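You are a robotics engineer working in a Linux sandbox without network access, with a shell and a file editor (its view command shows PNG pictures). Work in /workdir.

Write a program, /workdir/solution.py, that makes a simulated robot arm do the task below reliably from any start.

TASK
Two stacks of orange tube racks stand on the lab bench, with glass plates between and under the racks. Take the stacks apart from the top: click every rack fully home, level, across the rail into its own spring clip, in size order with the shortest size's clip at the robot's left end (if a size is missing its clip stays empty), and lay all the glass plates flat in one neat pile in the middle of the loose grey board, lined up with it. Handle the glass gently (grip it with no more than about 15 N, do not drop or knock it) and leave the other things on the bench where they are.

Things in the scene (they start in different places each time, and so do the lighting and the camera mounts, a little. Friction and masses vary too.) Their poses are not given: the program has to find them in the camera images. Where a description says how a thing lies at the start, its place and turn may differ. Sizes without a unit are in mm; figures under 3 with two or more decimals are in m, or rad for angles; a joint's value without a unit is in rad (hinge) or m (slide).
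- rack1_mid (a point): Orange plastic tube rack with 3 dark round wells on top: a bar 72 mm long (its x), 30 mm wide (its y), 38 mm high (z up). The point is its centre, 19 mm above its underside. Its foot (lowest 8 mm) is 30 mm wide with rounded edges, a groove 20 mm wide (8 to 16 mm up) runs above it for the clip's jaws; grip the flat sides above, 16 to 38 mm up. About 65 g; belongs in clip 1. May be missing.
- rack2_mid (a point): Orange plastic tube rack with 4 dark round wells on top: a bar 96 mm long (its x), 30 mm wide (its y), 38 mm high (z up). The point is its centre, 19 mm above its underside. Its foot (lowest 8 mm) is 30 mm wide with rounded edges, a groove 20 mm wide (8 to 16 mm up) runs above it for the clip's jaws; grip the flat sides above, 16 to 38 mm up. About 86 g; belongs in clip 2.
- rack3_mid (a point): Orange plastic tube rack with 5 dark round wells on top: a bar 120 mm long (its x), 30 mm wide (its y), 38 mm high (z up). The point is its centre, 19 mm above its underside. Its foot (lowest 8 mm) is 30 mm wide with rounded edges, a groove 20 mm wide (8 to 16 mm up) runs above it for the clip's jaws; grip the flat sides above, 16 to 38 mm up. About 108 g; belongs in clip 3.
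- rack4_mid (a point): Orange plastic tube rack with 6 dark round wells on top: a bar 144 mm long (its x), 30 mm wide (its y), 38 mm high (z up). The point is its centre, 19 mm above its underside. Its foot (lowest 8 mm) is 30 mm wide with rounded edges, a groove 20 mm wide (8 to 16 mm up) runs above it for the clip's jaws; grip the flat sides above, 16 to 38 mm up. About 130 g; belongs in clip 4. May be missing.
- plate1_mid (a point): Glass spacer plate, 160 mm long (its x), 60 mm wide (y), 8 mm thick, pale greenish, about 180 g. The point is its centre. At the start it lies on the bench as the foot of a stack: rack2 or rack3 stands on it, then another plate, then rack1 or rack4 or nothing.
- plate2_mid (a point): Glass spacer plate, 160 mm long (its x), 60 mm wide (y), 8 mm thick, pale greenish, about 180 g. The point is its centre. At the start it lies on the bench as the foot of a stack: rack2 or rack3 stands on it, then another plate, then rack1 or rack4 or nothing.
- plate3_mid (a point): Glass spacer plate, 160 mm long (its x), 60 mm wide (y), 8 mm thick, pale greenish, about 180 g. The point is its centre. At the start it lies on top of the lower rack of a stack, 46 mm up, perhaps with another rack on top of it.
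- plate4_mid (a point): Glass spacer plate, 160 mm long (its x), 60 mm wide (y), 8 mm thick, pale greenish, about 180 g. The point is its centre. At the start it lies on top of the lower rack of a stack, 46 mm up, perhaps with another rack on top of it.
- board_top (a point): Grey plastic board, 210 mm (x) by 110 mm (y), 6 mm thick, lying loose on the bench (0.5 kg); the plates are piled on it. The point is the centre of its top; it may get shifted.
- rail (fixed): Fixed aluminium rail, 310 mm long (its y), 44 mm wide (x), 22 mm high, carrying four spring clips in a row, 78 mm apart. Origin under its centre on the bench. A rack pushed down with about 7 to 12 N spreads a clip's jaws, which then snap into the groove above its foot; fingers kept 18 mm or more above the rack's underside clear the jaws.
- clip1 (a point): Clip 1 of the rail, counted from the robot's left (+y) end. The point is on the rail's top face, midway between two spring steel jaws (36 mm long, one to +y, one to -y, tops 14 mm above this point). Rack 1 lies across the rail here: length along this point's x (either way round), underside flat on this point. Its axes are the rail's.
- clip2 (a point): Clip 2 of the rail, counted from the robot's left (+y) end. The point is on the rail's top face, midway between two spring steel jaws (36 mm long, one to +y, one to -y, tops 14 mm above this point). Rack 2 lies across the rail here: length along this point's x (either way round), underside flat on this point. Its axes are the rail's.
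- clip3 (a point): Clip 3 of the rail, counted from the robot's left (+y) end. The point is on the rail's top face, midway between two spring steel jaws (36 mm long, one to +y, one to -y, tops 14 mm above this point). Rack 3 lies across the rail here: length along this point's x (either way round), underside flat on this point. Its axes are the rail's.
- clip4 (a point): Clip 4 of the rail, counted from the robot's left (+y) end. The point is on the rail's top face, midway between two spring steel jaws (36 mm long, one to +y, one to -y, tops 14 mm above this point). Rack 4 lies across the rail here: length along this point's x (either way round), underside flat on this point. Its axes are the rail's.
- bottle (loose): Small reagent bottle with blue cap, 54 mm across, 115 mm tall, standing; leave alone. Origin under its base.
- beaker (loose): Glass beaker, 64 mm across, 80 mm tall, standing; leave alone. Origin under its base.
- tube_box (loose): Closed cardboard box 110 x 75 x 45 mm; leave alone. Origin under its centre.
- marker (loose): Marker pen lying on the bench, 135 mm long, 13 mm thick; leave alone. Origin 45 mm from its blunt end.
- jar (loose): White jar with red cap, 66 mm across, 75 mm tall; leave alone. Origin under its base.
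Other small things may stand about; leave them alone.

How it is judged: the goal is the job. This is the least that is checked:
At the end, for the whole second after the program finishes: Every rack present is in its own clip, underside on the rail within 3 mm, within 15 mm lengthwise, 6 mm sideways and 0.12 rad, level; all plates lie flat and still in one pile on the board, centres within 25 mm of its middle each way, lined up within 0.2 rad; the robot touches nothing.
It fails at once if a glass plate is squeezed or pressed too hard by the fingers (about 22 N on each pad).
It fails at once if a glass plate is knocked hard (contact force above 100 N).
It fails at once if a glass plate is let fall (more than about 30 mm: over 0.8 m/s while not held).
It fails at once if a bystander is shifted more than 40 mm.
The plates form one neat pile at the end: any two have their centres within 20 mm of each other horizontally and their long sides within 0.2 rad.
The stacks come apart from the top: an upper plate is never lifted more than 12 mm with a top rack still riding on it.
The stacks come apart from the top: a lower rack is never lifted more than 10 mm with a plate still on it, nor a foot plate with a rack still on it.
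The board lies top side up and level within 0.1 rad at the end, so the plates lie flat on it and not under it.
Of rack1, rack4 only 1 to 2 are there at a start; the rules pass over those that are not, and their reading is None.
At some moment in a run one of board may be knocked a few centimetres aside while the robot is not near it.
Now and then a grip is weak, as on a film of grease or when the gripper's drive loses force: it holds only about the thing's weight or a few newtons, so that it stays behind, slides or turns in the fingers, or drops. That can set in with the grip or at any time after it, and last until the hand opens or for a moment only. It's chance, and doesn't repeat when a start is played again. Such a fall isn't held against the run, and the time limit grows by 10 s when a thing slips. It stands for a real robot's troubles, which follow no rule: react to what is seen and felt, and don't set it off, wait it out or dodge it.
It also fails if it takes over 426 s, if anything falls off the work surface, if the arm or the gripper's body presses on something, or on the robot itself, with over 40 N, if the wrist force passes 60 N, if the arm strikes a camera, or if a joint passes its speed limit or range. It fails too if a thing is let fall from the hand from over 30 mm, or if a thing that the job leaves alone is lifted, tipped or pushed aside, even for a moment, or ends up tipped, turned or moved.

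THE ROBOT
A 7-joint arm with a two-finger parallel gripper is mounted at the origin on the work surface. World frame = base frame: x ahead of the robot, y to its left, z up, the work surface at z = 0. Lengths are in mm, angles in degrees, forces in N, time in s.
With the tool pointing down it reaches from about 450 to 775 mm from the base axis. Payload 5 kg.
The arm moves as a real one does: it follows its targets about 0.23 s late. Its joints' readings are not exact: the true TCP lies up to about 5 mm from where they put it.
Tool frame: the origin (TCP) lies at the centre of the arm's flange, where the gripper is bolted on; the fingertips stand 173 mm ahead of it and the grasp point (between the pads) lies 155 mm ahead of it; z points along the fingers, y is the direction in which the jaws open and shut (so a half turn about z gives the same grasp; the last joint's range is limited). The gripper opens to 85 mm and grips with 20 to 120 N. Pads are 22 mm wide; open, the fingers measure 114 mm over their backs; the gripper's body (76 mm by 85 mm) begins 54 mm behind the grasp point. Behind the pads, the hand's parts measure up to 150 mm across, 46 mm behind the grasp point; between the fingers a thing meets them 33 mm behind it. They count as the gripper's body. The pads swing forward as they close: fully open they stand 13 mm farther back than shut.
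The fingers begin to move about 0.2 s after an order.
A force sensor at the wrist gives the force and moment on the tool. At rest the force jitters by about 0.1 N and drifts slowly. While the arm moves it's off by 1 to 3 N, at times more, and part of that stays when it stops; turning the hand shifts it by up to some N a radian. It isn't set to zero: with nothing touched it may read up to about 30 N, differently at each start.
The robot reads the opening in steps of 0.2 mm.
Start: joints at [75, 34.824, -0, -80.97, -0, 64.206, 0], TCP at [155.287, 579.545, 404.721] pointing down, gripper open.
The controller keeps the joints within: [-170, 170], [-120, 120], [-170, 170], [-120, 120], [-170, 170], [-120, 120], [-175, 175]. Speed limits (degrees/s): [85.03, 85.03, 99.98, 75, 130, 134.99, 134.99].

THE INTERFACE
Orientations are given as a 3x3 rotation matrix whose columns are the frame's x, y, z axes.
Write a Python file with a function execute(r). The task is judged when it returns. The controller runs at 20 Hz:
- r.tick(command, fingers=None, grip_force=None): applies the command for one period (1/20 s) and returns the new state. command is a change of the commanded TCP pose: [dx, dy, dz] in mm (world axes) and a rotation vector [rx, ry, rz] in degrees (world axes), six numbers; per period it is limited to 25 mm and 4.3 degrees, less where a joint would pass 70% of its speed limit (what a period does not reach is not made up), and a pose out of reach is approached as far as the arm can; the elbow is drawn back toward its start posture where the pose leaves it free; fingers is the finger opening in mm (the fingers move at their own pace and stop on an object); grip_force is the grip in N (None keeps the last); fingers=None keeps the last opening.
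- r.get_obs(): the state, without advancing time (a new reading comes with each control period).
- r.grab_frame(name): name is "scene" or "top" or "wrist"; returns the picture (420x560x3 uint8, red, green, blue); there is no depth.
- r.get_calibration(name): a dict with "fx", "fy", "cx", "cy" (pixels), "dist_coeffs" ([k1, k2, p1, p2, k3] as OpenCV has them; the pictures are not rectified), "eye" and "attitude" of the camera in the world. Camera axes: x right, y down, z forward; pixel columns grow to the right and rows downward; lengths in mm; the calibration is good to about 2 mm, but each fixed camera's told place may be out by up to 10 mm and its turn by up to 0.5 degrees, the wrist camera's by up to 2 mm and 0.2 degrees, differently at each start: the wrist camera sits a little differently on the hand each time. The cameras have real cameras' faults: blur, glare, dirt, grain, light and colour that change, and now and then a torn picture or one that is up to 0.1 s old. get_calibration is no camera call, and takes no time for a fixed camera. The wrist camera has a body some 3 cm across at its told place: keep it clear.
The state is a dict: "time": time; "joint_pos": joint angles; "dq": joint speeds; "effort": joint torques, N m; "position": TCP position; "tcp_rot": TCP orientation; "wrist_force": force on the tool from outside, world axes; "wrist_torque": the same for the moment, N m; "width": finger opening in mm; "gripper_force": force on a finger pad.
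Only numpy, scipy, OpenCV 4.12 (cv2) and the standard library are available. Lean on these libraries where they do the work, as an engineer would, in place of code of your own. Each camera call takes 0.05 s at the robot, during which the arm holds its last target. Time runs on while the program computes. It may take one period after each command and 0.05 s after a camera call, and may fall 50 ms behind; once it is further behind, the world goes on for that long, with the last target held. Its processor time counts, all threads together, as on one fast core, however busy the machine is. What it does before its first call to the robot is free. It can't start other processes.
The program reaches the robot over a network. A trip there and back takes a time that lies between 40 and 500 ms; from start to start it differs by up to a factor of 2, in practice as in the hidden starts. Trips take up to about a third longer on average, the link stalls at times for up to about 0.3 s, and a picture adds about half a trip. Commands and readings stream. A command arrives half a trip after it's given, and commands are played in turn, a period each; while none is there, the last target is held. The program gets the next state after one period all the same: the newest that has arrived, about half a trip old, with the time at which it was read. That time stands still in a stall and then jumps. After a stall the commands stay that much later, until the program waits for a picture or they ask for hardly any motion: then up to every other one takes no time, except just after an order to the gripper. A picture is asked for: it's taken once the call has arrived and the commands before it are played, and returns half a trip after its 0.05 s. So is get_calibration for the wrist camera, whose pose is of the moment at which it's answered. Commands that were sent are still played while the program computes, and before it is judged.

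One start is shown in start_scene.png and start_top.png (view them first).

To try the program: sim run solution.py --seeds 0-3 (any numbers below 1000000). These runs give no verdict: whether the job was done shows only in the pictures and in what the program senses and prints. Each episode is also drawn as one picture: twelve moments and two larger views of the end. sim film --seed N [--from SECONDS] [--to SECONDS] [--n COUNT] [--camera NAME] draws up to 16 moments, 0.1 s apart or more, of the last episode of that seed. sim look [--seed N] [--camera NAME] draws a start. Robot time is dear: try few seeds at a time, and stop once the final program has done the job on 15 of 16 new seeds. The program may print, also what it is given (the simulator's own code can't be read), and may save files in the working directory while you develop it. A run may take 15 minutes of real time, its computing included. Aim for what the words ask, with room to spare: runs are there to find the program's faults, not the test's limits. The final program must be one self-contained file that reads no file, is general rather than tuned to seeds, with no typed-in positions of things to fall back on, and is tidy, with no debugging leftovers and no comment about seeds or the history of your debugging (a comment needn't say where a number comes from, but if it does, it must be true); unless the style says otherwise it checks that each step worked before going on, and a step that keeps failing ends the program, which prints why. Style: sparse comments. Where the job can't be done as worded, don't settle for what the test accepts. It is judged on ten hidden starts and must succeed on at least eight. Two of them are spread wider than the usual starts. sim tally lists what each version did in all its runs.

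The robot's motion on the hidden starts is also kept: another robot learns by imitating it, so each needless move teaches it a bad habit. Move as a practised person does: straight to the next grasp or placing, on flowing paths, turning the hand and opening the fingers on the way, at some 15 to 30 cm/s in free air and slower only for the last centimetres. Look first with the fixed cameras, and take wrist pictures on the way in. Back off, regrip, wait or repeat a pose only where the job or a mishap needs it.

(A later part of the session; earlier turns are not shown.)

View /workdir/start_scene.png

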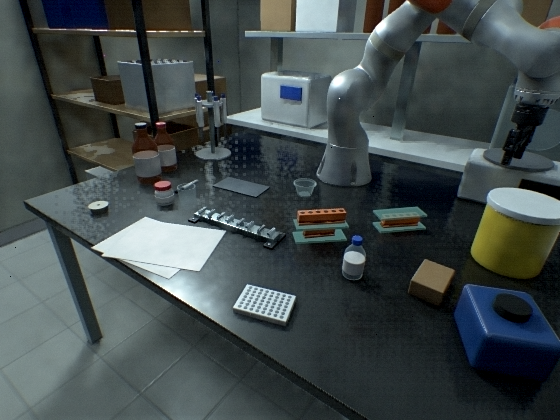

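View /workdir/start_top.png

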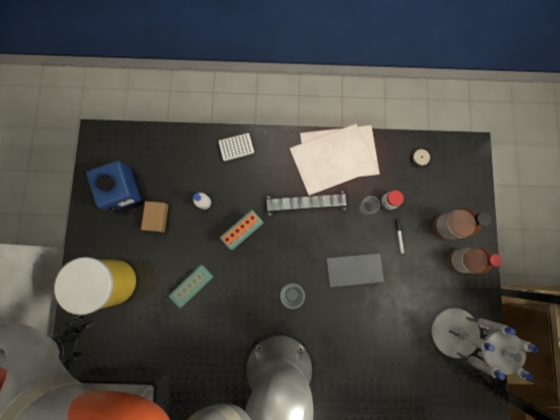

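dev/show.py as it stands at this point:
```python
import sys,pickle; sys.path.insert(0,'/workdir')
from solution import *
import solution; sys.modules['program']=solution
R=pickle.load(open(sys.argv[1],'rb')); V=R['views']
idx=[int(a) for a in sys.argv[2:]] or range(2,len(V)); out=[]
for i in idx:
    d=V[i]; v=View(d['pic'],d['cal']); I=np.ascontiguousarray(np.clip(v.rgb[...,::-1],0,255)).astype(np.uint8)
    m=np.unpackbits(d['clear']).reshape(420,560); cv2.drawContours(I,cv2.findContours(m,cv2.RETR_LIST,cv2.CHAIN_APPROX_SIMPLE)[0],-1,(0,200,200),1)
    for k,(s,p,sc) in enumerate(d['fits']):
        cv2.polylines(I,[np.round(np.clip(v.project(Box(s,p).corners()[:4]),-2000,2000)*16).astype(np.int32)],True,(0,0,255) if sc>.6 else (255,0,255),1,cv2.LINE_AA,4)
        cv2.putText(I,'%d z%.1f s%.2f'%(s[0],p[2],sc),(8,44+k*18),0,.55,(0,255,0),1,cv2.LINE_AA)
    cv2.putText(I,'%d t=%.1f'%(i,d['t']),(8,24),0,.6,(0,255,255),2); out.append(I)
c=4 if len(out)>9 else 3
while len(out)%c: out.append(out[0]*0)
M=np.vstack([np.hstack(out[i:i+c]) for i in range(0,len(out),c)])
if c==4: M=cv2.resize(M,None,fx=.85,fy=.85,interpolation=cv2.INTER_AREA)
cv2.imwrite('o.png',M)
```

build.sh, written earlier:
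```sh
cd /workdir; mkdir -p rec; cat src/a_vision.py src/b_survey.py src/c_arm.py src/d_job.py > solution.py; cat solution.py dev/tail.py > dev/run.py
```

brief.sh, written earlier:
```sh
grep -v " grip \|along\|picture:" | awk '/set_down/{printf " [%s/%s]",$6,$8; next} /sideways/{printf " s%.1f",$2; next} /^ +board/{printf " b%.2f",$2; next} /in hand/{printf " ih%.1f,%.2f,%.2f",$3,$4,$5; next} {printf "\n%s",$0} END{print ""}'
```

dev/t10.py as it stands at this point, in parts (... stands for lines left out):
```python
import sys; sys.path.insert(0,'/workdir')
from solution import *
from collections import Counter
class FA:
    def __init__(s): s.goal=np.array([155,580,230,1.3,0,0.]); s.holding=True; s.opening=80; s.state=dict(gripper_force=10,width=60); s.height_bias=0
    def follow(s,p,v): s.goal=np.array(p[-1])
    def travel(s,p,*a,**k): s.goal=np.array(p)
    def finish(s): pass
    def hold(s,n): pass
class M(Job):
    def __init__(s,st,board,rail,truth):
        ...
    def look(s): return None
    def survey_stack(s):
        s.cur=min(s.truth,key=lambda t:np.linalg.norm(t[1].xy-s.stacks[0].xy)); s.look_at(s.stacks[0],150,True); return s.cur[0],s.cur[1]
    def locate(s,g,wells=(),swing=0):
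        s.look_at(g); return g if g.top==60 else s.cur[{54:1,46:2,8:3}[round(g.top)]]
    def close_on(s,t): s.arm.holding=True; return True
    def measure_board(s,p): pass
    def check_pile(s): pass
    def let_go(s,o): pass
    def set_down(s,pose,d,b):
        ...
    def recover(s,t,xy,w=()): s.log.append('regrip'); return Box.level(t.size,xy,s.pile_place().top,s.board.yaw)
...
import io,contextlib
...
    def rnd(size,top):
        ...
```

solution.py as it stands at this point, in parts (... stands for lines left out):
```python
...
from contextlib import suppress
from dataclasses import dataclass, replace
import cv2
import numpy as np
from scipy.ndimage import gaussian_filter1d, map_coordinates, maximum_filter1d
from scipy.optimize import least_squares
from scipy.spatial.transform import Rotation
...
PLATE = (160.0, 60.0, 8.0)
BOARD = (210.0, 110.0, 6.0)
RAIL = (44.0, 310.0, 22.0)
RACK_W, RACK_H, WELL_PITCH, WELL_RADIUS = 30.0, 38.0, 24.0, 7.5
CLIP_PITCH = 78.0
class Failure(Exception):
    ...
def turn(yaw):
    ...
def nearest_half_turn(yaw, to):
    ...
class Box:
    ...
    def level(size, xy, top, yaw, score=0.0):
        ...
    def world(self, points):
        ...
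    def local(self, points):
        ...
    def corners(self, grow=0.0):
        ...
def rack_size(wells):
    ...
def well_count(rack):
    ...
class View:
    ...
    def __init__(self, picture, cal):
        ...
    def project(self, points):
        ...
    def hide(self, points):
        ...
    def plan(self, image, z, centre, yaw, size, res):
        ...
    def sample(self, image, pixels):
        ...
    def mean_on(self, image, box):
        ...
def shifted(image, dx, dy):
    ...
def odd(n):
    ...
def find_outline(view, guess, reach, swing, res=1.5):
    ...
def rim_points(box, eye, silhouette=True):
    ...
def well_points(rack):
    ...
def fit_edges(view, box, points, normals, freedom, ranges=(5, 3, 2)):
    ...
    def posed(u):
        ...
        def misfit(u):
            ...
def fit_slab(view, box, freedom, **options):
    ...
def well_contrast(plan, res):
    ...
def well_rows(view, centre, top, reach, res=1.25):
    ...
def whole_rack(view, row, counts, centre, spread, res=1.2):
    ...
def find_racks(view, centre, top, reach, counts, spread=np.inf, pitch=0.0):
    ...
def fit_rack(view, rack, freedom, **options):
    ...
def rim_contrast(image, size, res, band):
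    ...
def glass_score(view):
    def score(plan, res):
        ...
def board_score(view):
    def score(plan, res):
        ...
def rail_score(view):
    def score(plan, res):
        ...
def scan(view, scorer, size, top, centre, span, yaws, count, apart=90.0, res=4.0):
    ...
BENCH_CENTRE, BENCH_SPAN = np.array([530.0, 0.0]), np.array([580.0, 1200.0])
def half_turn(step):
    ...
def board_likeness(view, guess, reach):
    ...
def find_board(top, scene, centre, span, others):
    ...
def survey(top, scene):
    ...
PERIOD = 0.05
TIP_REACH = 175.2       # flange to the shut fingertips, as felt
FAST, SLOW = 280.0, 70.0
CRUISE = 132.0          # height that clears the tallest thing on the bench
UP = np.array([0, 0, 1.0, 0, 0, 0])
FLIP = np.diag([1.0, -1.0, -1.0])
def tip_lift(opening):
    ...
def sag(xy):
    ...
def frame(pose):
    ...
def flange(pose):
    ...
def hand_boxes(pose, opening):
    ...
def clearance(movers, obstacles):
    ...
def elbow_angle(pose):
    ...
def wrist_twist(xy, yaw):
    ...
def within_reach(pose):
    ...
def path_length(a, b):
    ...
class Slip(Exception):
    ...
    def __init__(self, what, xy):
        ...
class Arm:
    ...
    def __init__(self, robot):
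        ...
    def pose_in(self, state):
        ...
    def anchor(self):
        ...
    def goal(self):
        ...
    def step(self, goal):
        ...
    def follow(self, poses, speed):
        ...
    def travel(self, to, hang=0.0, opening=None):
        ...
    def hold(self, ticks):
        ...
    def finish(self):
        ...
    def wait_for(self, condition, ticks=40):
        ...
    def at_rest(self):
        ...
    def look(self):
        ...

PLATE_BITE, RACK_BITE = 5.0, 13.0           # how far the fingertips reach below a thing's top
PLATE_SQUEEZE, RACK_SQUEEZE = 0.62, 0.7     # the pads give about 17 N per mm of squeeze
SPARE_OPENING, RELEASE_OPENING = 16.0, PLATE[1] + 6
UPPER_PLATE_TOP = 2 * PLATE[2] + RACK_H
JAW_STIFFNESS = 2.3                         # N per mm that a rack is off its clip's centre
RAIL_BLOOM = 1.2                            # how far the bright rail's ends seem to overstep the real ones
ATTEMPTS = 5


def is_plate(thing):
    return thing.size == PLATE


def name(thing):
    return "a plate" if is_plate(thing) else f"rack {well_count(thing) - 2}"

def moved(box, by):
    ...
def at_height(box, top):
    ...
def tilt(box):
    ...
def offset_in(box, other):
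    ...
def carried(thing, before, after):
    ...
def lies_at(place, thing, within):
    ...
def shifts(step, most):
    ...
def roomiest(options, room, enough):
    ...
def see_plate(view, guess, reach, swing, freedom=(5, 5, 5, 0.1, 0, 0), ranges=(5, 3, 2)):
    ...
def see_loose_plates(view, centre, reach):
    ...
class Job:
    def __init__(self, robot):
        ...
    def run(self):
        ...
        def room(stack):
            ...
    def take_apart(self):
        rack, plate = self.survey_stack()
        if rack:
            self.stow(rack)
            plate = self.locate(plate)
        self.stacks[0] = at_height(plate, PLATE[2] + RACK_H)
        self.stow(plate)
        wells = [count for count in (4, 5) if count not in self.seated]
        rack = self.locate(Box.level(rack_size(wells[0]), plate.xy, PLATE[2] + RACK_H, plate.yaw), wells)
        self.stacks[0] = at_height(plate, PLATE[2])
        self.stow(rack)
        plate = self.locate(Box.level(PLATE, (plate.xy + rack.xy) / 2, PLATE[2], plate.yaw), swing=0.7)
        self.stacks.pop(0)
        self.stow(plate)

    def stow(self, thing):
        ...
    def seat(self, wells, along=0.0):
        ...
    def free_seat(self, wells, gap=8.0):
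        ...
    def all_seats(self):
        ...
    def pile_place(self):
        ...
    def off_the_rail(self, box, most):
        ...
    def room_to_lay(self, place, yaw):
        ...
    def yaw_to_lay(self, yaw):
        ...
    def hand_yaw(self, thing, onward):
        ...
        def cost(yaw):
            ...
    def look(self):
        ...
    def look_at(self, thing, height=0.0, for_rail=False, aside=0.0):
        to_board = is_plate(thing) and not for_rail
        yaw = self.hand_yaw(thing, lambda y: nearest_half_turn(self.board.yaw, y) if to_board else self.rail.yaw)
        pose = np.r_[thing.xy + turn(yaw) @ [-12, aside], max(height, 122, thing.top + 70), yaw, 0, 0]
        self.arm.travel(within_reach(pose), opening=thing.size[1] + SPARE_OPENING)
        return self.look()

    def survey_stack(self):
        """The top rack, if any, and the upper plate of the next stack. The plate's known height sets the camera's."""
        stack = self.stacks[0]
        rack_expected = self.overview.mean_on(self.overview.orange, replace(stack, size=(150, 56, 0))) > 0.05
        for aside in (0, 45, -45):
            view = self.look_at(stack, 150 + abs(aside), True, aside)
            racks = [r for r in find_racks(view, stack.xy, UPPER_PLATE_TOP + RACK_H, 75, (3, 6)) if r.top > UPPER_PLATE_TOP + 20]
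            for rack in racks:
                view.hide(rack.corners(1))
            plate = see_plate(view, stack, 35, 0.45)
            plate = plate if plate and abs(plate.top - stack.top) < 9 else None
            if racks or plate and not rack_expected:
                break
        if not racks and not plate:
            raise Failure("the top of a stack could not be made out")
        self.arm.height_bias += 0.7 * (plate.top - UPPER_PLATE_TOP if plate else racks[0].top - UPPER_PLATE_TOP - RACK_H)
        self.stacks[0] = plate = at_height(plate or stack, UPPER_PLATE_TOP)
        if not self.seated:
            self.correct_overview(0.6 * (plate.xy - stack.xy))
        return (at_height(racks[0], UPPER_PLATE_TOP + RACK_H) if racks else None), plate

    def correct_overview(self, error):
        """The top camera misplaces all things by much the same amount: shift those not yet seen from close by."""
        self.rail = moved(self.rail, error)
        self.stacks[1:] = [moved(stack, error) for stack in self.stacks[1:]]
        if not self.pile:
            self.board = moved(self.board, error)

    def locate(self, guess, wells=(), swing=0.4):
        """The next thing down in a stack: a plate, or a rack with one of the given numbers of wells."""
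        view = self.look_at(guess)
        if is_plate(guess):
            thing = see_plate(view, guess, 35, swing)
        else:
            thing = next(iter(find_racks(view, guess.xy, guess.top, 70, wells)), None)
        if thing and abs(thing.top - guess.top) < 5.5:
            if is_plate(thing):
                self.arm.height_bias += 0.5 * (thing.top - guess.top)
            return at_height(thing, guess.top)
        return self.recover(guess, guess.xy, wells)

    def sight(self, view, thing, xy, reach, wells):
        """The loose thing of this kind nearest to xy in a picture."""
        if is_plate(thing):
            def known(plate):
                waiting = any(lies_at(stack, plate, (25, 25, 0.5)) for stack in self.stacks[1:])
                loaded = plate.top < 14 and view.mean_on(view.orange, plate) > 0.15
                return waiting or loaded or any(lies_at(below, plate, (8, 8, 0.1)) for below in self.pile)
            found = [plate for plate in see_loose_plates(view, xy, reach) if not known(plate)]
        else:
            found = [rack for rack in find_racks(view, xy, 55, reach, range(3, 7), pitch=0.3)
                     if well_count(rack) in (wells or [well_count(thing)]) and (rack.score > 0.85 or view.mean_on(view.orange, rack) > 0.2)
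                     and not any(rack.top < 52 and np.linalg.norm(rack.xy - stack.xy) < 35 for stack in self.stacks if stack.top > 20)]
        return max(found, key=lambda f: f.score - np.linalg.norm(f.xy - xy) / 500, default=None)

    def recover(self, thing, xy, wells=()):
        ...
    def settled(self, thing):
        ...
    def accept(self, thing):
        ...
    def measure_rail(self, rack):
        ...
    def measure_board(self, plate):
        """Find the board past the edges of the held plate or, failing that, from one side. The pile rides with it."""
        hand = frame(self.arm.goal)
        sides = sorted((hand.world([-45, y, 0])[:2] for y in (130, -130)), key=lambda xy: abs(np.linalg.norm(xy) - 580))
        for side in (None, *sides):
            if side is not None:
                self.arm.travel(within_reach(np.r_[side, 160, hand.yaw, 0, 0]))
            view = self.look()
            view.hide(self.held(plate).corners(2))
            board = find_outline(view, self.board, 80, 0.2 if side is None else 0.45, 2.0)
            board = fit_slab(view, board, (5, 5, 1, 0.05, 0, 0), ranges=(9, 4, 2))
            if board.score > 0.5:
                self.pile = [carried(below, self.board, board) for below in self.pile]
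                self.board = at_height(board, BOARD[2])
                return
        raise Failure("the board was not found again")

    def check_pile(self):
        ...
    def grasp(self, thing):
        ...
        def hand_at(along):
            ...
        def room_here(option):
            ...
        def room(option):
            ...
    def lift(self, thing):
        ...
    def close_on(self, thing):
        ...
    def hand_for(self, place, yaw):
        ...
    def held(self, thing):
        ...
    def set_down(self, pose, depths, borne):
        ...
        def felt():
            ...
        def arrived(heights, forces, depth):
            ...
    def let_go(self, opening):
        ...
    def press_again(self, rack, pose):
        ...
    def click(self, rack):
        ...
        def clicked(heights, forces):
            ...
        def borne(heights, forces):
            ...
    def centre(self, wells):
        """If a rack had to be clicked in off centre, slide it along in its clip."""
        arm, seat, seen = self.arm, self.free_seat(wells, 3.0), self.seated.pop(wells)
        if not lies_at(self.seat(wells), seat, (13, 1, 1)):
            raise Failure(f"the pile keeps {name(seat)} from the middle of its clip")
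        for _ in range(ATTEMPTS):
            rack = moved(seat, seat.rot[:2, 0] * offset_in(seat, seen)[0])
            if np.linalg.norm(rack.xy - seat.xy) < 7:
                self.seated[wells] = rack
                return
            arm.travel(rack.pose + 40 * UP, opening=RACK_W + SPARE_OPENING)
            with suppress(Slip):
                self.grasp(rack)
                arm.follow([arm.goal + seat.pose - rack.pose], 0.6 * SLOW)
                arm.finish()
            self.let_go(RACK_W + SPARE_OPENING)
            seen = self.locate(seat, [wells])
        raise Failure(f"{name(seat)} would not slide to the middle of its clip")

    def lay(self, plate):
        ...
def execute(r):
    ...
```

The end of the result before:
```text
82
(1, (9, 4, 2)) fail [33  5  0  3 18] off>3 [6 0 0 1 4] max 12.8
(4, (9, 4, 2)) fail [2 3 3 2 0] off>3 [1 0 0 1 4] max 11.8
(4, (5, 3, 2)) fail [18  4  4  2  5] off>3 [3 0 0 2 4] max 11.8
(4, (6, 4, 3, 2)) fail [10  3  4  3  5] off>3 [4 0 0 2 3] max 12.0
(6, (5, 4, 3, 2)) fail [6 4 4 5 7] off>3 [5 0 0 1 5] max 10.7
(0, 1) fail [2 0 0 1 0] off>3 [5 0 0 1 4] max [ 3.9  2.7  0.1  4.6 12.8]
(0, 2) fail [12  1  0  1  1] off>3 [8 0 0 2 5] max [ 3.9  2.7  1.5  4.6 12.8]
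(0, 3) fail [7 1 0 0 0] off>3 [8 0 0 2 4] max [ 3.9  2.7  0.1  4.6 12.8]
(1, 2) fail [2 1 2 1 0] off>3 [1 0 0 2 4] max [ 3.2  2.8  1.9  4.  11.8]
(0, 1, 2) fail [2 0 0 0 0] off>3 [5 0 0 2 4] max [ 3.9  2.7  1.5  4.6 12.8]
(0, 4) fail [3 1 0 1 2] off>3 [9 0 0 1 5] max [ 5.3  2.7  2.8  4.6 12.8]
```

```bash
cd /workdir && python - <<'E'
exec(open('dev/ed.py').read())
sub(D,"ATTEMPTS = 5\n","ATTEMPTS = 5\nASIDES = (0.0, 45.0, -45.0)                 # viewpoints that move the glare off a thing\nSURE_LEAD = 0.6\n")
between(D,"    def survey_stack(self):","    def correct_overview(",'''    def survey_stack(self):
        """The top rack, if any, and the upper plate of the next stack. Their known heights set the camera's."""
        stack, rack_top = self.stacks[0], UPPER_PLATE_TOP + RACK_H
        counts = [count for count in (3, 6) if count not in self.seated]
        rack_due = len(self.stacks) == 1 and len(counts) == 2
        rack_expected = rack_due or self.overview.mean_on(self.overview.orange, replace(stack, size=(150, 56, 0))) > 0.05
        rack = plate = None
        for aside in ASIDES:
            view = self.look_at(stack, 150 + abs(aside), True, aside)
            for seen in find_racks(view, stack.xy, rack_top, 75, counts, 22):
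                if seen.top > rack_top - 18:
                    view.hide(seen.corners(1))
                    rack = seen if not rack or seen.lead > rack.lead else rack
            seen = see_plate(view, stack, 35, 0.45)
            plate = seen if seen and abs(seen.top - stack.top) < 9 else plate
            if rack.lead > SURE_LEAD if rack else plate and not rack_expected:
                break
        if not rack and (not plate or rack_due):
            raise Failure("the top of a stack could not be made out")
        self.arm.height_bias += 0.7 * min((seen.top - top for seen, top in ((plate, UPPER_PLATE_TOP), (rack, rack_top)) if seen), key=abs)
        self.stacks[0] = plate = at_height(plate or stack, UPPER_PLATE_TOP)
        if not self.seated:
            self.correct_overview(0.6 * (plate.xy - stack.xy))
        return rack and at_height(rack, rack_top), plate

''')
between(D,"    def locate(self","    def sight(",'''    def locate_plate(self, guess, swing=0.4):
        for aside in ASIDES[:2]:
            plate = see_plate(self.look_at(guess, aside=aside), guess, 35, swing)
            if plate and abs(plate.top - guess.top) < 5.5:
                self.arm.height_bias += 0.5 * (plate.top - guess.top)
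                return at_height(plate, guess.top)
        return self.recover(guess, guess.xy)

    def locate_rack(self, guess, counts):
        """A rack near the guess with one of the given numbers of wells."""
        racks = []
        for aside in ASIDES:
            view = self.look_at(guess, aside=aside)
            racks += [rack for rack in find_racks(view, guess.xy, guess.top, 70, counts, 14) if abs(rack.top - guess.top) < 6.5]
            if any(rack.lead > SURE_LEAD for rack in racks):
                break
        return at_height(max(racks, key=lambda rack: rack.lead), guess.top) if racks else self.recover(guess, guess.xy, counts)

''')
sub(D,"plate = self.locate(plate)","plate = self.locate_plate(plate)")
sub(D,"rack = self.locate(Box","rack = self.locate_rack(Box")
sub(D,"plate = self.locate(Box","plate = self.locate_plate(Box")
sub(D,"self.locate(seat, [wells])","self.locate_rack(seat, [wells])")
sub(D,"""            board = find_outline(view, self.board, 80, 0.2 if side is None else 0.45, 2.0)
            board = fit_slab(view, board, (5, 5, 1, 0.05, 0, 0), ranges=(9, 4, 2))
""","""            guess = find_outline(view, self.board, 80, 0.2 if side is None else 0.45, 2.0)
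            board = max((fit_slab(view, guess, (5, 5, height, 0.05, 0, 0), ranges=(9, 4, 2)) for height in (1, 4)), key=lambda b: b.score)
""")
sub(D,"""            if rack.lead > SURE_LEAD if rack else plate and not rack_expected:
""","""            if (rack and rack.lead > SURE_LEAD) or (plate and not rack and not rack_expected):
""")
s=open('dev/t10.py').read().replace("def locate(s,g,wells=(),swing=0):","def locate_plate(s,g,swing=0): return s.locate_rack(g)\n    def locate_rack(s,g,wells=()):"); open('dev/t10.py','w').write(s)
E
sh dev/build.sh; grep -n "self.locate(" solution.py; sim run dev/run.py --seeds 231,234,235 | tee /tmp/log | sh dev/brief.sh; grep " grip " /tmp/log | cut -c1-140
```

```text

seed 231: ran (95.16 s, 1.65 s of it while the program computed)
  peaks (forces smoothed over 0.04 s; joint_speed as a share of its limit): {'wrist_N': 18.74, 'joint_speed': 0.58}
    rec/ebe36cc2.pkl s3.1 [-0.6/6.6] b1.00 [0.0/3.3] s-0.7 [0.2/6.2] b1.00 [0.0/3.5] s-2.3 [0.2/5.9] b1.00
    moved [ 0.69 14.31 -0.  ] looks 1 [0.0/6.7] s0.0 [0.2/6.3] b1.00 [0.0/7.2]
    grabs 16 views 16
seed 234: ran (103.6 s, 1.58 s of it while the program computed)
  peaks (forces smoothed over 0.04 s; joint_speed as a share of its limit): {'wrist_N': 25.49, 'joint_speed': 0.45}
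    rec/65ef28d4.pkl s1.0 [-0.6/6.0] b0.45
    moved [-3.69 39.4   0.01] looks 1 [-0.7/4.7] s-1.7 [-0.6/5.7] b1.00 [0.0/4.9] s-2.0 [0.2/6.1] b1.00 [0.0/5.0] s1.2 [0.2/6.4] b1.00 [0.0/3.7]
    grabs 17 views 16
seed 235: ran (95.12 s, 1.58 s of it while the program computed)
  peaks (forces smoothed over 0.04 s; joint_speed as a share of its limit): {'wrist_N': 15.81, 'joint_speed': 0.49}
    rec/990da13d.pkl s-0.7 [0.2/5.2] b0.98 [0.0/6.7] s-1.6 [0.2/7.5]
         along [ 6.   -0.   10.22] b1.00 [0.0/8.5] s-3.4 [0.2/6.8] b0.98 [0.0/5.6] s1.0 [0.2/6.2] b1.00 [0.0/6.7]
    grabs 16 views 16
3 run
    8.3 grip rack 1 [560.26 -31.66  92.    -0.11  -0.    -0.  ] w 29.8 pad 8.1 dF [-1.14  0.39  8.78] bias 2.3
    19.0 grip a plate [565.72 -28.94  54.    -0.16  -0.    -0.  ] w 59.8 pad 5.2 dF [-0.67  0.38  5.46] bias 2.9
    30.0 grip rack 2 [565.38 -31.37  46.    -0.12   0.     0.  ] w 29.8 pad 8.2 dF [-1.28  0.16 10.75] bias 2.9
    38.0 grip a plate [560.88 -30.86   8.    -0.16  -0.    -0.  ] w 59.7 pad 10.8 dF [-2.56  0.18 11.58] bias 3.2
    50.2 grip rack 4 [328.03 359.18  92.    -0.57   0.     0.  ] w 29.6 pad 14.8 dF [-1.19 -1.56  7.45] bias 3.5
    61.0 grip a plate [330.31 361.27  54.    -0.58  -0.    -0.  ] w 59.7 pad 10.9 dF [-2.   -1.46  9.36] bias 3.6
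    74.2 grip rack 3 [329.26 364.09  46.    -0.63   0.     0.  ] w 29.8 pad 12.3 dF [-1.78 -1.57 13.4 ] bias 3.6
    85.0 grip a plate [329.58 361.6    8.    -0.62  -0.    -0.  ] w 59.7 pad 10.5 dF [-1.29 -1.59 10.82] bias 3.8
    10.6 grip rack 1 [ 461.54 -283.26   92.     -1.58   -0.     -0.  ] w 29.6 pad 15.0 dF [-1.29  1.17  6.41] bias 0.3
    24.6 grip a plate [ 462.37 -285.69   54.     -1.22   -0.     -0.  ] w 59.7 pad 10.0 dF [-1.65  1.31  7.5 ] bias -0.3
    36.8 grip rack 2 [ 464.5  -289.01   46.     -1.47    0.      0.  ] w 29.6 pad 14.7 dF [-1.28  1.1   7.2 ] bias -0.3
    48.7 grip a plate [ 463.02 -287.99    8.     -1.28   -0.     -0.  ] w 59.7 pad 8.5 dF [-1.08  1.11 10.63] bias -0.6
    60.6 grip rack 4 [322.19 304.04  92.    -1.33   0.     0.  ] w 29.8 pad 12.4 dF [-0.77 -0.97 11.57] bias 0.0
    72.2 grip a plate [324.4  308.4   54.     1.57   0.     0.  ] w 59.8 pad 5.0 dF [-1.75 -1.19  5.15] bias -0.6
    82.9 grip rack 3 [321.92 309.54  46.     1.93  -0.    -0.  ] w 29.6 pad 14.7 dF [-1.76 -1.15 12.1 ] bias -0.6
    94.6 grip a plate [321.61 305.12   8.     1.62   0.     0.  ] w 59.8 pad 5.1 dF [ 0.34 -0.51  6.64] bias -0.9
    8.6 grip rack 1 [523.82 108.4   92.     1.42  -0.    -0.  ] w 29.8 pad 8.2 dF [-1.37 -0.34  9.4 ] bias 1.5
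    19.8 grip a plate [526.01 104.1   54.     1.47   0.     0.  ] w 59.7 pad 10.6 dF [-1.59  0.07  6.3 ] bias 1.5
    30.3 grip rack 2 [525.16 109.05  46.     1.51   0.     0.  ] w 29.8 pad 8.3 dF [-1.14 -0.57 10.26] bias 1.5
    40.0 grip a plate [524.8  104.63   8.     1.46   0.     0.  ] w 59.7 pad 9.7 dF [-2.46  0.24 10.59] bias 2.1
    51.8 grip rack 4 [ 383.6  -215.54   92.      1.32    0.      0.  ] w 29.8 pad 12.4 dF [ 0.24 -0.57 11.79] bias 2.4
    61.7 grip a plate [ 382.25 -212.26   54.      1.24    0.      0.  ] w 59.7 pad 10.6 dF [-1.25  0.93 10.14] bias 2.7
    74.4 grip rack 3 [ 381.46 -209.86   46.      1.21    0.      0.  ] w 29.8 pad 8.3 dF [-1.88 -0.11 11.66] bias 2.7
    84.7 grip a plate [ 383.18 -212.68    8.      1.27    0.      0.  ] w 59.7 pad 9.7 dF [-1.26  0.48 12.53] bias 2.2
```

```bash
cd /workdir && cat > dev/t13.py <<'E'
import sys,pickle,glob,os; sys.path.insert(0,'/workdir')
import solution; sys.modules['program']=solution
from solution import *
from multiprocessing import Pool
from collections import Counter
V=[]
for f in sorted(glob.glob('rec/*.pkl'),key=os.path.getmtime)[-22:]:
  R=pickle.load(open(f,'rb'))
  ov=View(R['views'][0]['pic'],R['views'][0]['cal'])
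  for i,d in enumerate(R['views']):
    if i<2 or not d['fits']: continue
    pose=R['ticks'][d['n']-1][0]; last=d['fits'][-1]; c=pose[:2]+12*turn(pose[3])[:,0]
    if len(d['fits'])==1 and last[0]==PLATE and last[2]>.8: V.append(('plate',f[4:8],i,d,pose))
    elif last[0][0]==44 and last[2]>.5: V.append(('rail',f[4:8],i,d,pose))
    elif abs(pose[2]-150)<1 and last[0]==PLATE:
        has=any(x[0][1]==30 and x[0][0]>=72 and x[2]>.8 and x[1][2]>80 for x in d['fits'])
        print('%s:%.2f'%('R' if has else '-',ov.mean_on(ov.orange,Box.level((150,56,0),c,54,last[1][3]))),end=' ')
        V.append(('top' if has else 'bare',f[4:8],i,d,pose))
print()
def one(a):
    k,seed=a; kind,f,i,d,pose=V[k]; rng=np.random.default_rng(seed*1000+k); y,x=np.mgrid[:420,:560]
    g=rng.uniform(60,300)*np.exp(-((x-rng.uniform(200,360))**2+(y-rng.uniform(60,330))**2)/2/rng.uniform(35,80)**2)*(seed>0)
    v=View(np.clip(d['pic']+g[...,None],0,255).astype(np.uint8),d['cal']); v.clear=np.unpackbits(d['clear']).reshape(420,560).astype(np.float32)
    t=Box(*d['fits'][-1]); c=pose[:2]+12*turn(pose[3])[:,0]
    if kind=='plate':
        top=8 if t.top<30 else 54; o=see_plate(v,Box.level(PLATE,c,top,pose[3]),35,.5)
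        if not o or abs(o.top-top)>5.5: return kind,'miss',None
        e=np.r_[offset_in(t,o),o.top-t.top]; return kind,'WRONG' if np.any(np.abs(e)>(5,3,.04,3)) else 'ok',(f,i,e.round(2).tolist(),round(o.score,2))
    if kind=='rail':
        r=replace(find_outline(v,Box.level(RAIL,t.xy+rng.normal(0,5,2),22,t.yaw),30,.07),size=t.size); o=fit_edges(v,r,*rim_points(r,v.eye,False),(5,5,1,.05,0,0))
        if o.score<=.5: return kind,'miss',None
        e=offset_in(t,o); return kind,'WRONG' if np.any(np.abs(e)>(4,1.5,.02)) else 'ok',(f,i,e.round(2).tolist(),round(o.score,2))
    v.clear[6:345,200:360]=1
    r=[r for r in find_racks(v,c,92,75,(3,6),22) if r.top>74]
    if r: return kind,'rack',None
    o=see_plate(v,Box.level(PLATE,c,54,t.yaw),35,.45)
    return kind,'plate-only' if o and abs(o.top-54)<9 else 'miss',None
with Pool() as p: R=p.map(one,[(k,s) for s in range(1,6) for k in range(len(V))])
print(sorted(Counter(r[:2] for r in R).items()))
for r in R:
    if r[1]=='WRONG': print(r)
E
python dev/t13.py | sed 's/np.float64//g'
```

```text
R:0.26 -:0.00 R:0.27 R:0.34 R:0.58 -:0.00 R:0.33 -:0.00 R:0.46 R:0.51 R:0.25 R:0.37 -:0.00 -:0.00 R:0.59 R:0.52 -:0.00 R:0.57 R:0.30 R:0.42 R:0.26 -:0.00 R:0.16 R:0.62 R:0.36 R:0.50 R:0.35 R:0.32 R:0.59 -:0.00 R:0.52 R:0.21 R:0.33 R:0.63 R:0.35 R:0.63 R:0.28 R:0.34 R:0.63 R:0.28 R:0.40 R:0.33 R:0.46 
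[(('bare', 'miss'), 10), (('bare', 'plate-only'), 30), (('plate', 'WRONG'), 2), (('plate', 'miss'), 57), (('plate', 'ok'), 316), (('rail', 'miss'), 6), (('rail', 'ok'), 109), (('top', 'miss'), 12), (('top', 'plate-only'), 21), (('top', 'rack'), 142)]
('plate', 'WRONG', ('0c7b', 13, [0.09, -0.83, 0.01, 4.02], (0.58)))
('plate', 'WRONG', ('a14f', 7, [0.03, 0.09, -0.0, 3.16], (0.58)))
```

```bash
cd /workdir && python - <<'E'
exec(open('dev/ed.py').read())
sub(D,"""        rack_due = len(self.stacks) == 1 and len(counts) == 2
        rack_expected = rack_due or self.overview.mean_on(self.overview.orange, replace(stack, size=(150, 56, 0))) > 0.05
""","""        orange = self.overview.mean_on(self.overview.orange, replace(stack, size=(150, 56, 0)))
        rack_due = orange > 0.2 or (len(self.stacks) == 1 and len(counts) == 2)
""")
sub(D,"(plate and not rack and not rack_expected)","(plate and not rack and not rack_due and orange < 0.05)")
E
sh dev/build.sh; python dev/t10.py 18 5; sim run solution.py --seeds 240-245 2>&1 | grep -v drawn; sim tally | tail -1
```

```text
Counter({'ok ': 150})
seed 240: ran (74.95 s, 1.43 s of it while the program computed)
  peaks (forces smoothed over 0.04 s; joint_speed as a share of its limit): {'wrist_N': 20.39, 'joint_speed': 0.49}
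seed 241: ran (86.87 s, 1.53 s of it while the program computed)
  peaks (forces smoothed over 0.04 s; joint_speed as a share of its limit): {'wrist_N': 29.64, 'joint_speed': 0.54}
seed 242: ran (104.36 s, 1.82 s of it while the program computed)
  peaks (forces smoothed over 0.04 s; joint_speed as a share of its limit): {'wrist_N': 15.03, 'joint_speed': 0.5}
seed 243: stopped at 76.52 s: the force at the wrist passed 60 N (76.52 s, 1.57 s of it while the program computed)
  peaks (forces smoothed over 0.04 s; joint_speed as a share of its limit): {'wrist_N': 70.15, 'joint_speed': 0.57}
seed 244: ran (92.24 s, 1.72 s of it while the program computed)
  peaks (forces smoothed over 0.04 s; joint_speed as a share of its limit): {'wrist_N': 17.25, 'joint_speed': 0.48}
seed 245: ran (94.37 s, 1.67 s of it while the program computed)
  peaks (forces smoothed over 0.04 s; joint_speed as a share of its limit): {'wrist_N': 22.03, 'joint_speed': 0.57}
6 run
version 27, solution.py as it stands: 6 runs, on seeds 240-245; peak wrist force 70 N, highest fall 0 mm, largest shift of a thing to be left alone 2 mm
```

```bash
cd /workdir && cp $(ls -t pics/film_*_243.png | head -1) o2.png; sim film --seed 243 --from 68 --to 76.5 --n 16 --camera wrist; cp pics/$(ls -t pics | head -1) o3.png
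```

View /workdir/o2.png

View /workdir/o3.png

```text
picture: /workdir/pics/part_4_243.png
```

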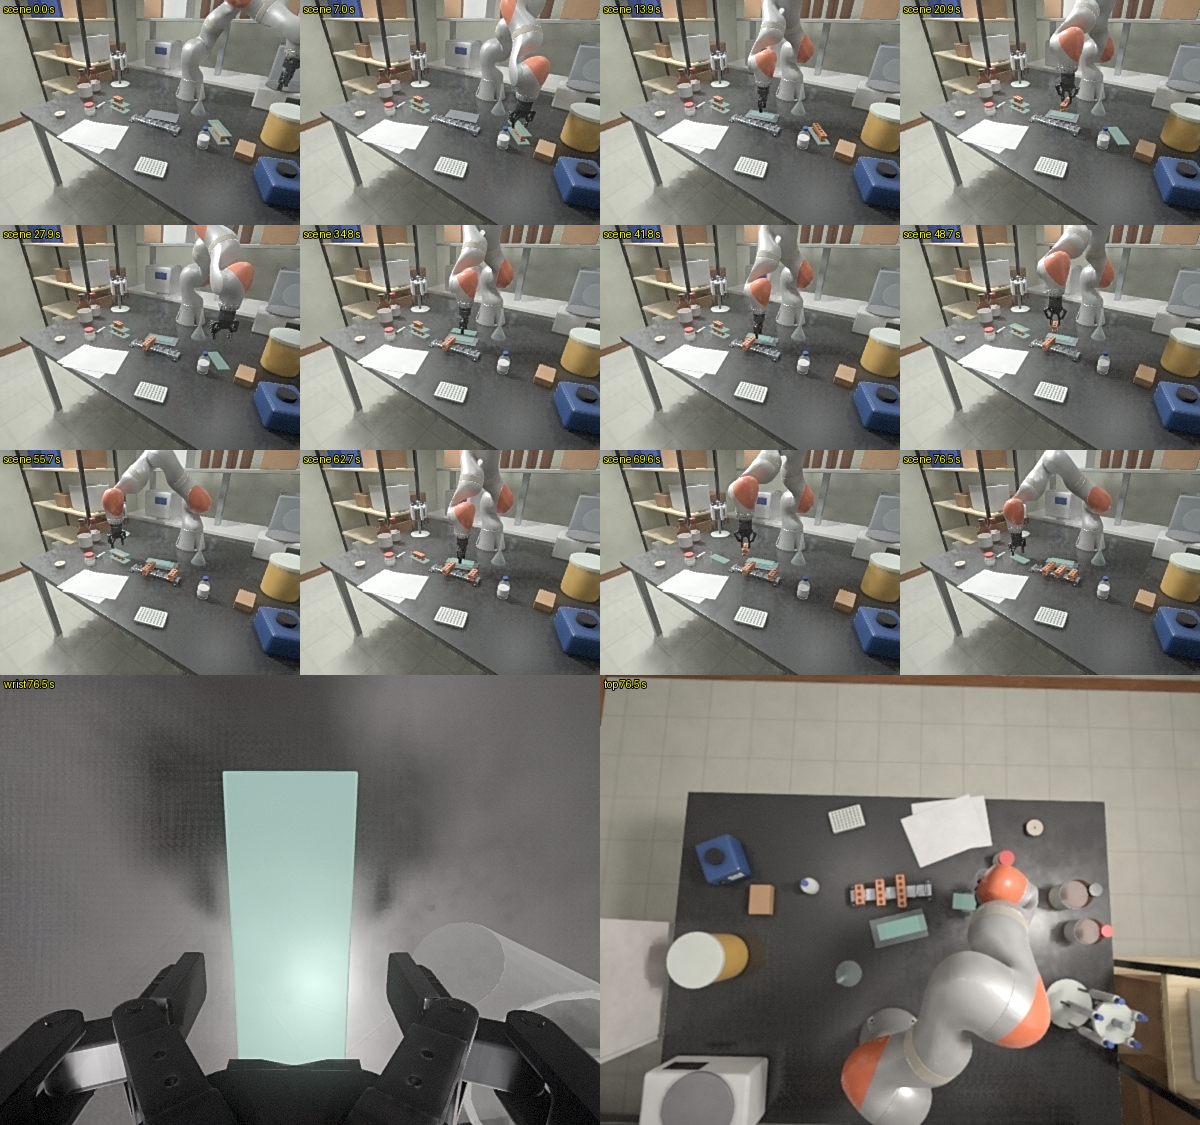

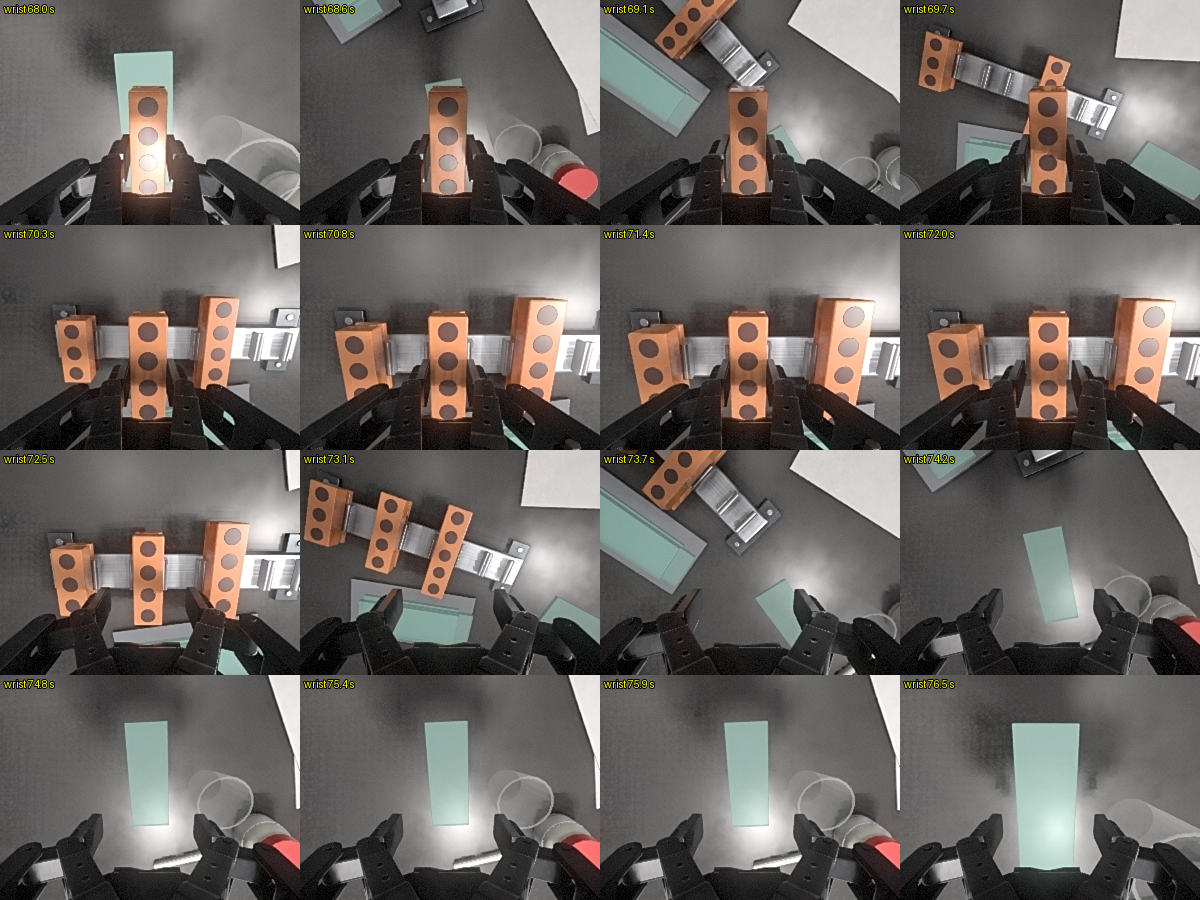

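```bash
cd /workdir && sim run dev/run.py --seeds 243 | cut -c1-170; f=rec/$(ls -t rec | head -1); python dev/show.py $f; echo $f
```

View /workdir/o.png

```text
seed 243: stopped at 76.54 s: the force at the wrist passed 60 N (76.54 s, 1.57 s of it while the program computed)
  peaks (forces smoothed over 0.04 s; joint_speed as a share of its limit): {'wrist_N': 69.78, 'joint_speed': 0.57}
  printed:
    rec/204df6bb.pkl
    6.9 grip a plate [436.6  357.97  54.     0.74   0.     0.  ] w 59.7 pad 10.7 dF [-1.92 -1.11  8.06] bias 0.9
       board 1.0
      12.6 set_down h 0.05 cmd -0.7 F 4.5 pad 11.5 jaws -0.4 -0.7 side 0.8
    18.4 grip rack 3 [440.76 364.12  46.     0.69   0.     0.  ] w 29.6 pad 14.7 dF [-1.39 -0.99  6.8 ] bias 0.9
        sideways 1.1167945697637345
      24.2 set_down h 0.30 cmd 0.2 F 5.2 pad 15.5 jaws 6.1 -2.2 side 1.3
    30.0 grip a plate [440.26 361.89   8.     0.72   0.     0.  ] w 59.8 pad 5.3 dF [-1.8  -0.01  7.27] bias 1.5
       board 0.7727272727272727
    moved [-33.74  16.97   0.  ] looks 3
      40.9 set_down h 0.27 cmd 0.0 F 4.0 pad 11.3 jaws -0.5 -0.5 side 2.9
    46.1 grip rack 1 [ 530.89 -312.28   92.      1.49   -0.     -0.  ] w 29.6 pad 14.8 dF [-0.54  0.61  4.69] bias 2.9
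        sideways 3.474294837159624
      50.5 set_down h 0.39 cmd 0.2 F 5.3 pad 15.6 jaws 4.5 -3.4 side 3.1
    56.5 grip a plate [ 527.34 -309.36   54.      1.47    0.      0.  ] w 59.7 pad 10.7 dF [-1.85  1.18  6.49] bias 3.1
       board 1.0
    moved [23.18 -0.98 -0.  ] looks 1
      61.7 set_down h 0.05 cmd -0.7 F 6.1 pad 11.5 jaws -0.4 -0.6 side 1.1
    67.1 grip rack 2 [ 530.06 -310.32   46.      1.47   -0.     -0.  ] w 29.6 pad 14.6 dF [-1.19  0.18  6.51] bias 3.1
        sideways -0.949600221947855
      71.3 set_down h 0.48 cmd 0.2 F 6.1 pad 15.6 jaws 6.0 -3.1 side 2.3
    grabs 16 views 15
seed 243 drawn, picture: /workdir/pics/film_85_243.png
1 run
rec/204df6bb.pkl
```

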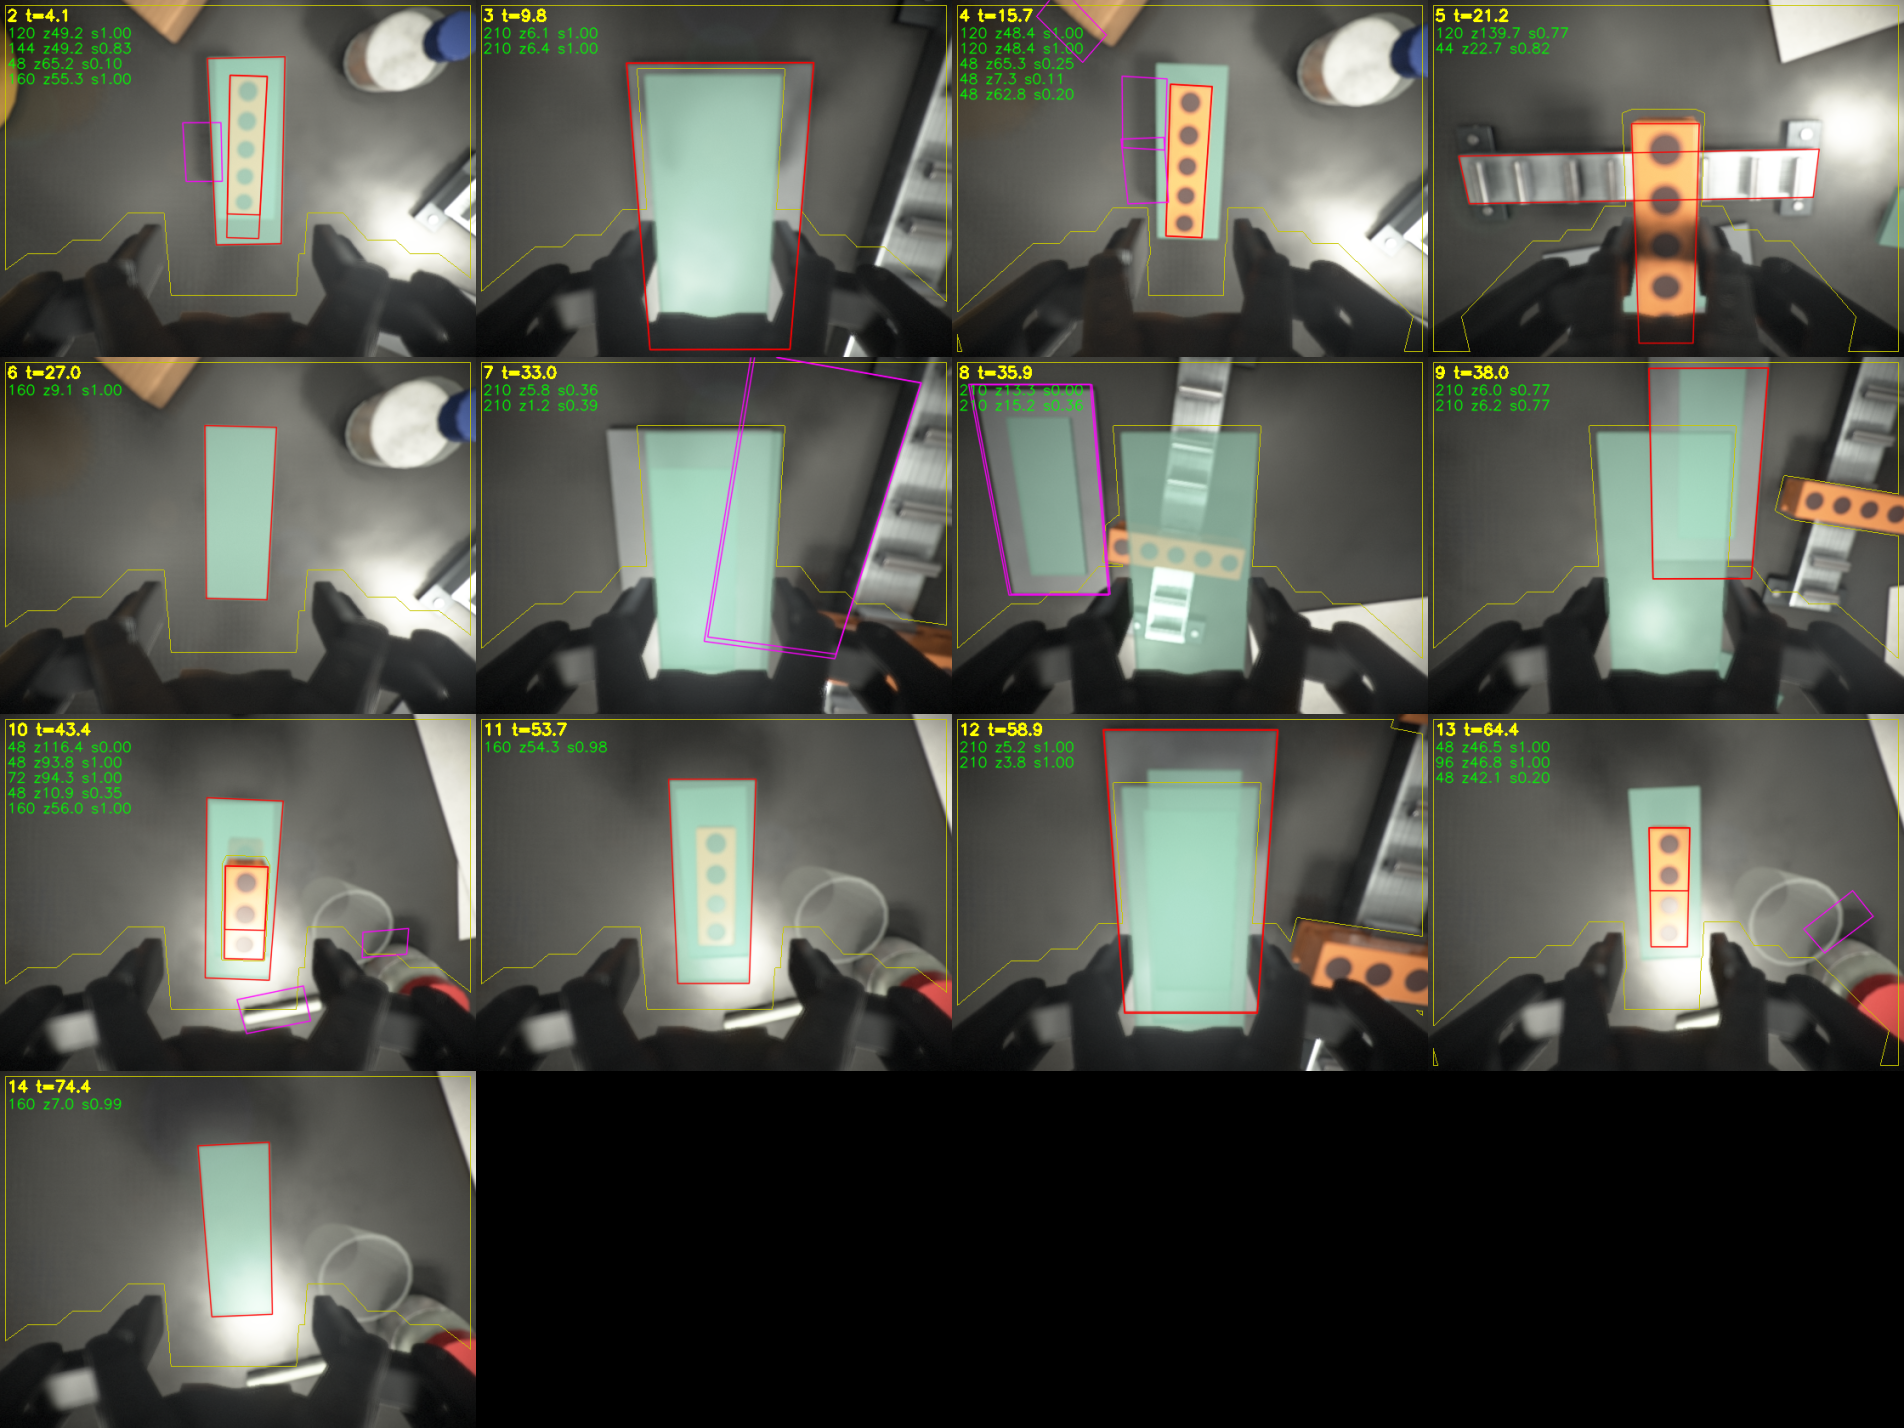

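```bash
cd /workdir && cat > dev/t14.py <<'E'
import sys,pickle; sys.path.insert(0,'/workdir')
import solution; sys.modules['program']=solution
from solution import *
np.set_printoptions(precision=2,suppress=True)
R=pickle.load(open('rec/204df6bb.pkl','rb')); V=R['views']; old=at_height(Box(*V[3]['fits'][0]),6); true=at_height(Box(*V[12]['fits'][0]),6)
rail=Box(*V[5]['fits'][-1]); out=[]
for i in (7,8,9):
    d=V[i]; v=View(d['pic'],d['cal']); v.clear=np.unpackbits(d['clear']).reshape(420,560).astype(np.float32)
    v.hide(replace(rail,size=(54,320,22)).corners())
    g=find_outline(v,old,80,.2 if i==7 else .45,2.0); print(i,offset_in(true,g),g.score)
    I=np.ascontiguousarray(np.clip(v.rgb[...,::-1]*1.5,0,255)).astype(np.uint8)
    for h,r in ((1,(9,4,2)),(4,(9,4,2)),(1,(5,3,2))):
        o=fit_slab(v,g,(5,5,h,.05,0,0),ranges=r); print('  ',offset_in(true,o),o.top,o.score)
    for b,c in ((true,(0,255,0)),(g,(0,0,255))): cv2.polylines(I,[np.round(v.project(b.corners()[:4])*16).astype(np.int32)],True,c,1,cv2.LINE_AA,4)
    out.append(I)
cv2.imwrite('o.png',np.hstack(out))
E
python dev/t14.py
```

View /workdir/o.png

```text
7 [ 4.55 -0.07 -0.  ] 0.4864676594734192
   [ 0.28 -0.22 -0.  ] 5.983263988044151 1.0
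   [ 0.29 -0.14 -0.  ] 5.748423641709083 1.0
   [ 3.42 -0.27 -0.  ] 5.992539910767326 0.9523809523809523
8 [-1.45 -0.06 -0.  ] 0.7349173426628113
   [ 1.11 -1.57 -0.  ] 13.302708951471152 0.0
   [ 0.94 -0.6  -0.  ] 15.206413338465035 0.3611111111111111
   [ 2.18 -0.38 -0.01] 13.4790690765846 0.027777777777777776
9 [-23.45  -0.    -0.  ] 0.5552119016647339
   [-23.18   0.97   0.  ] 6.020003151556852 0.7727272727272727
   [-23.2    0.99   0.  ] 6.18062060769654 0.7727272727272727
   [-23.18   0.97   0.  ] 6.019979967801353 0.7727272727272727
```

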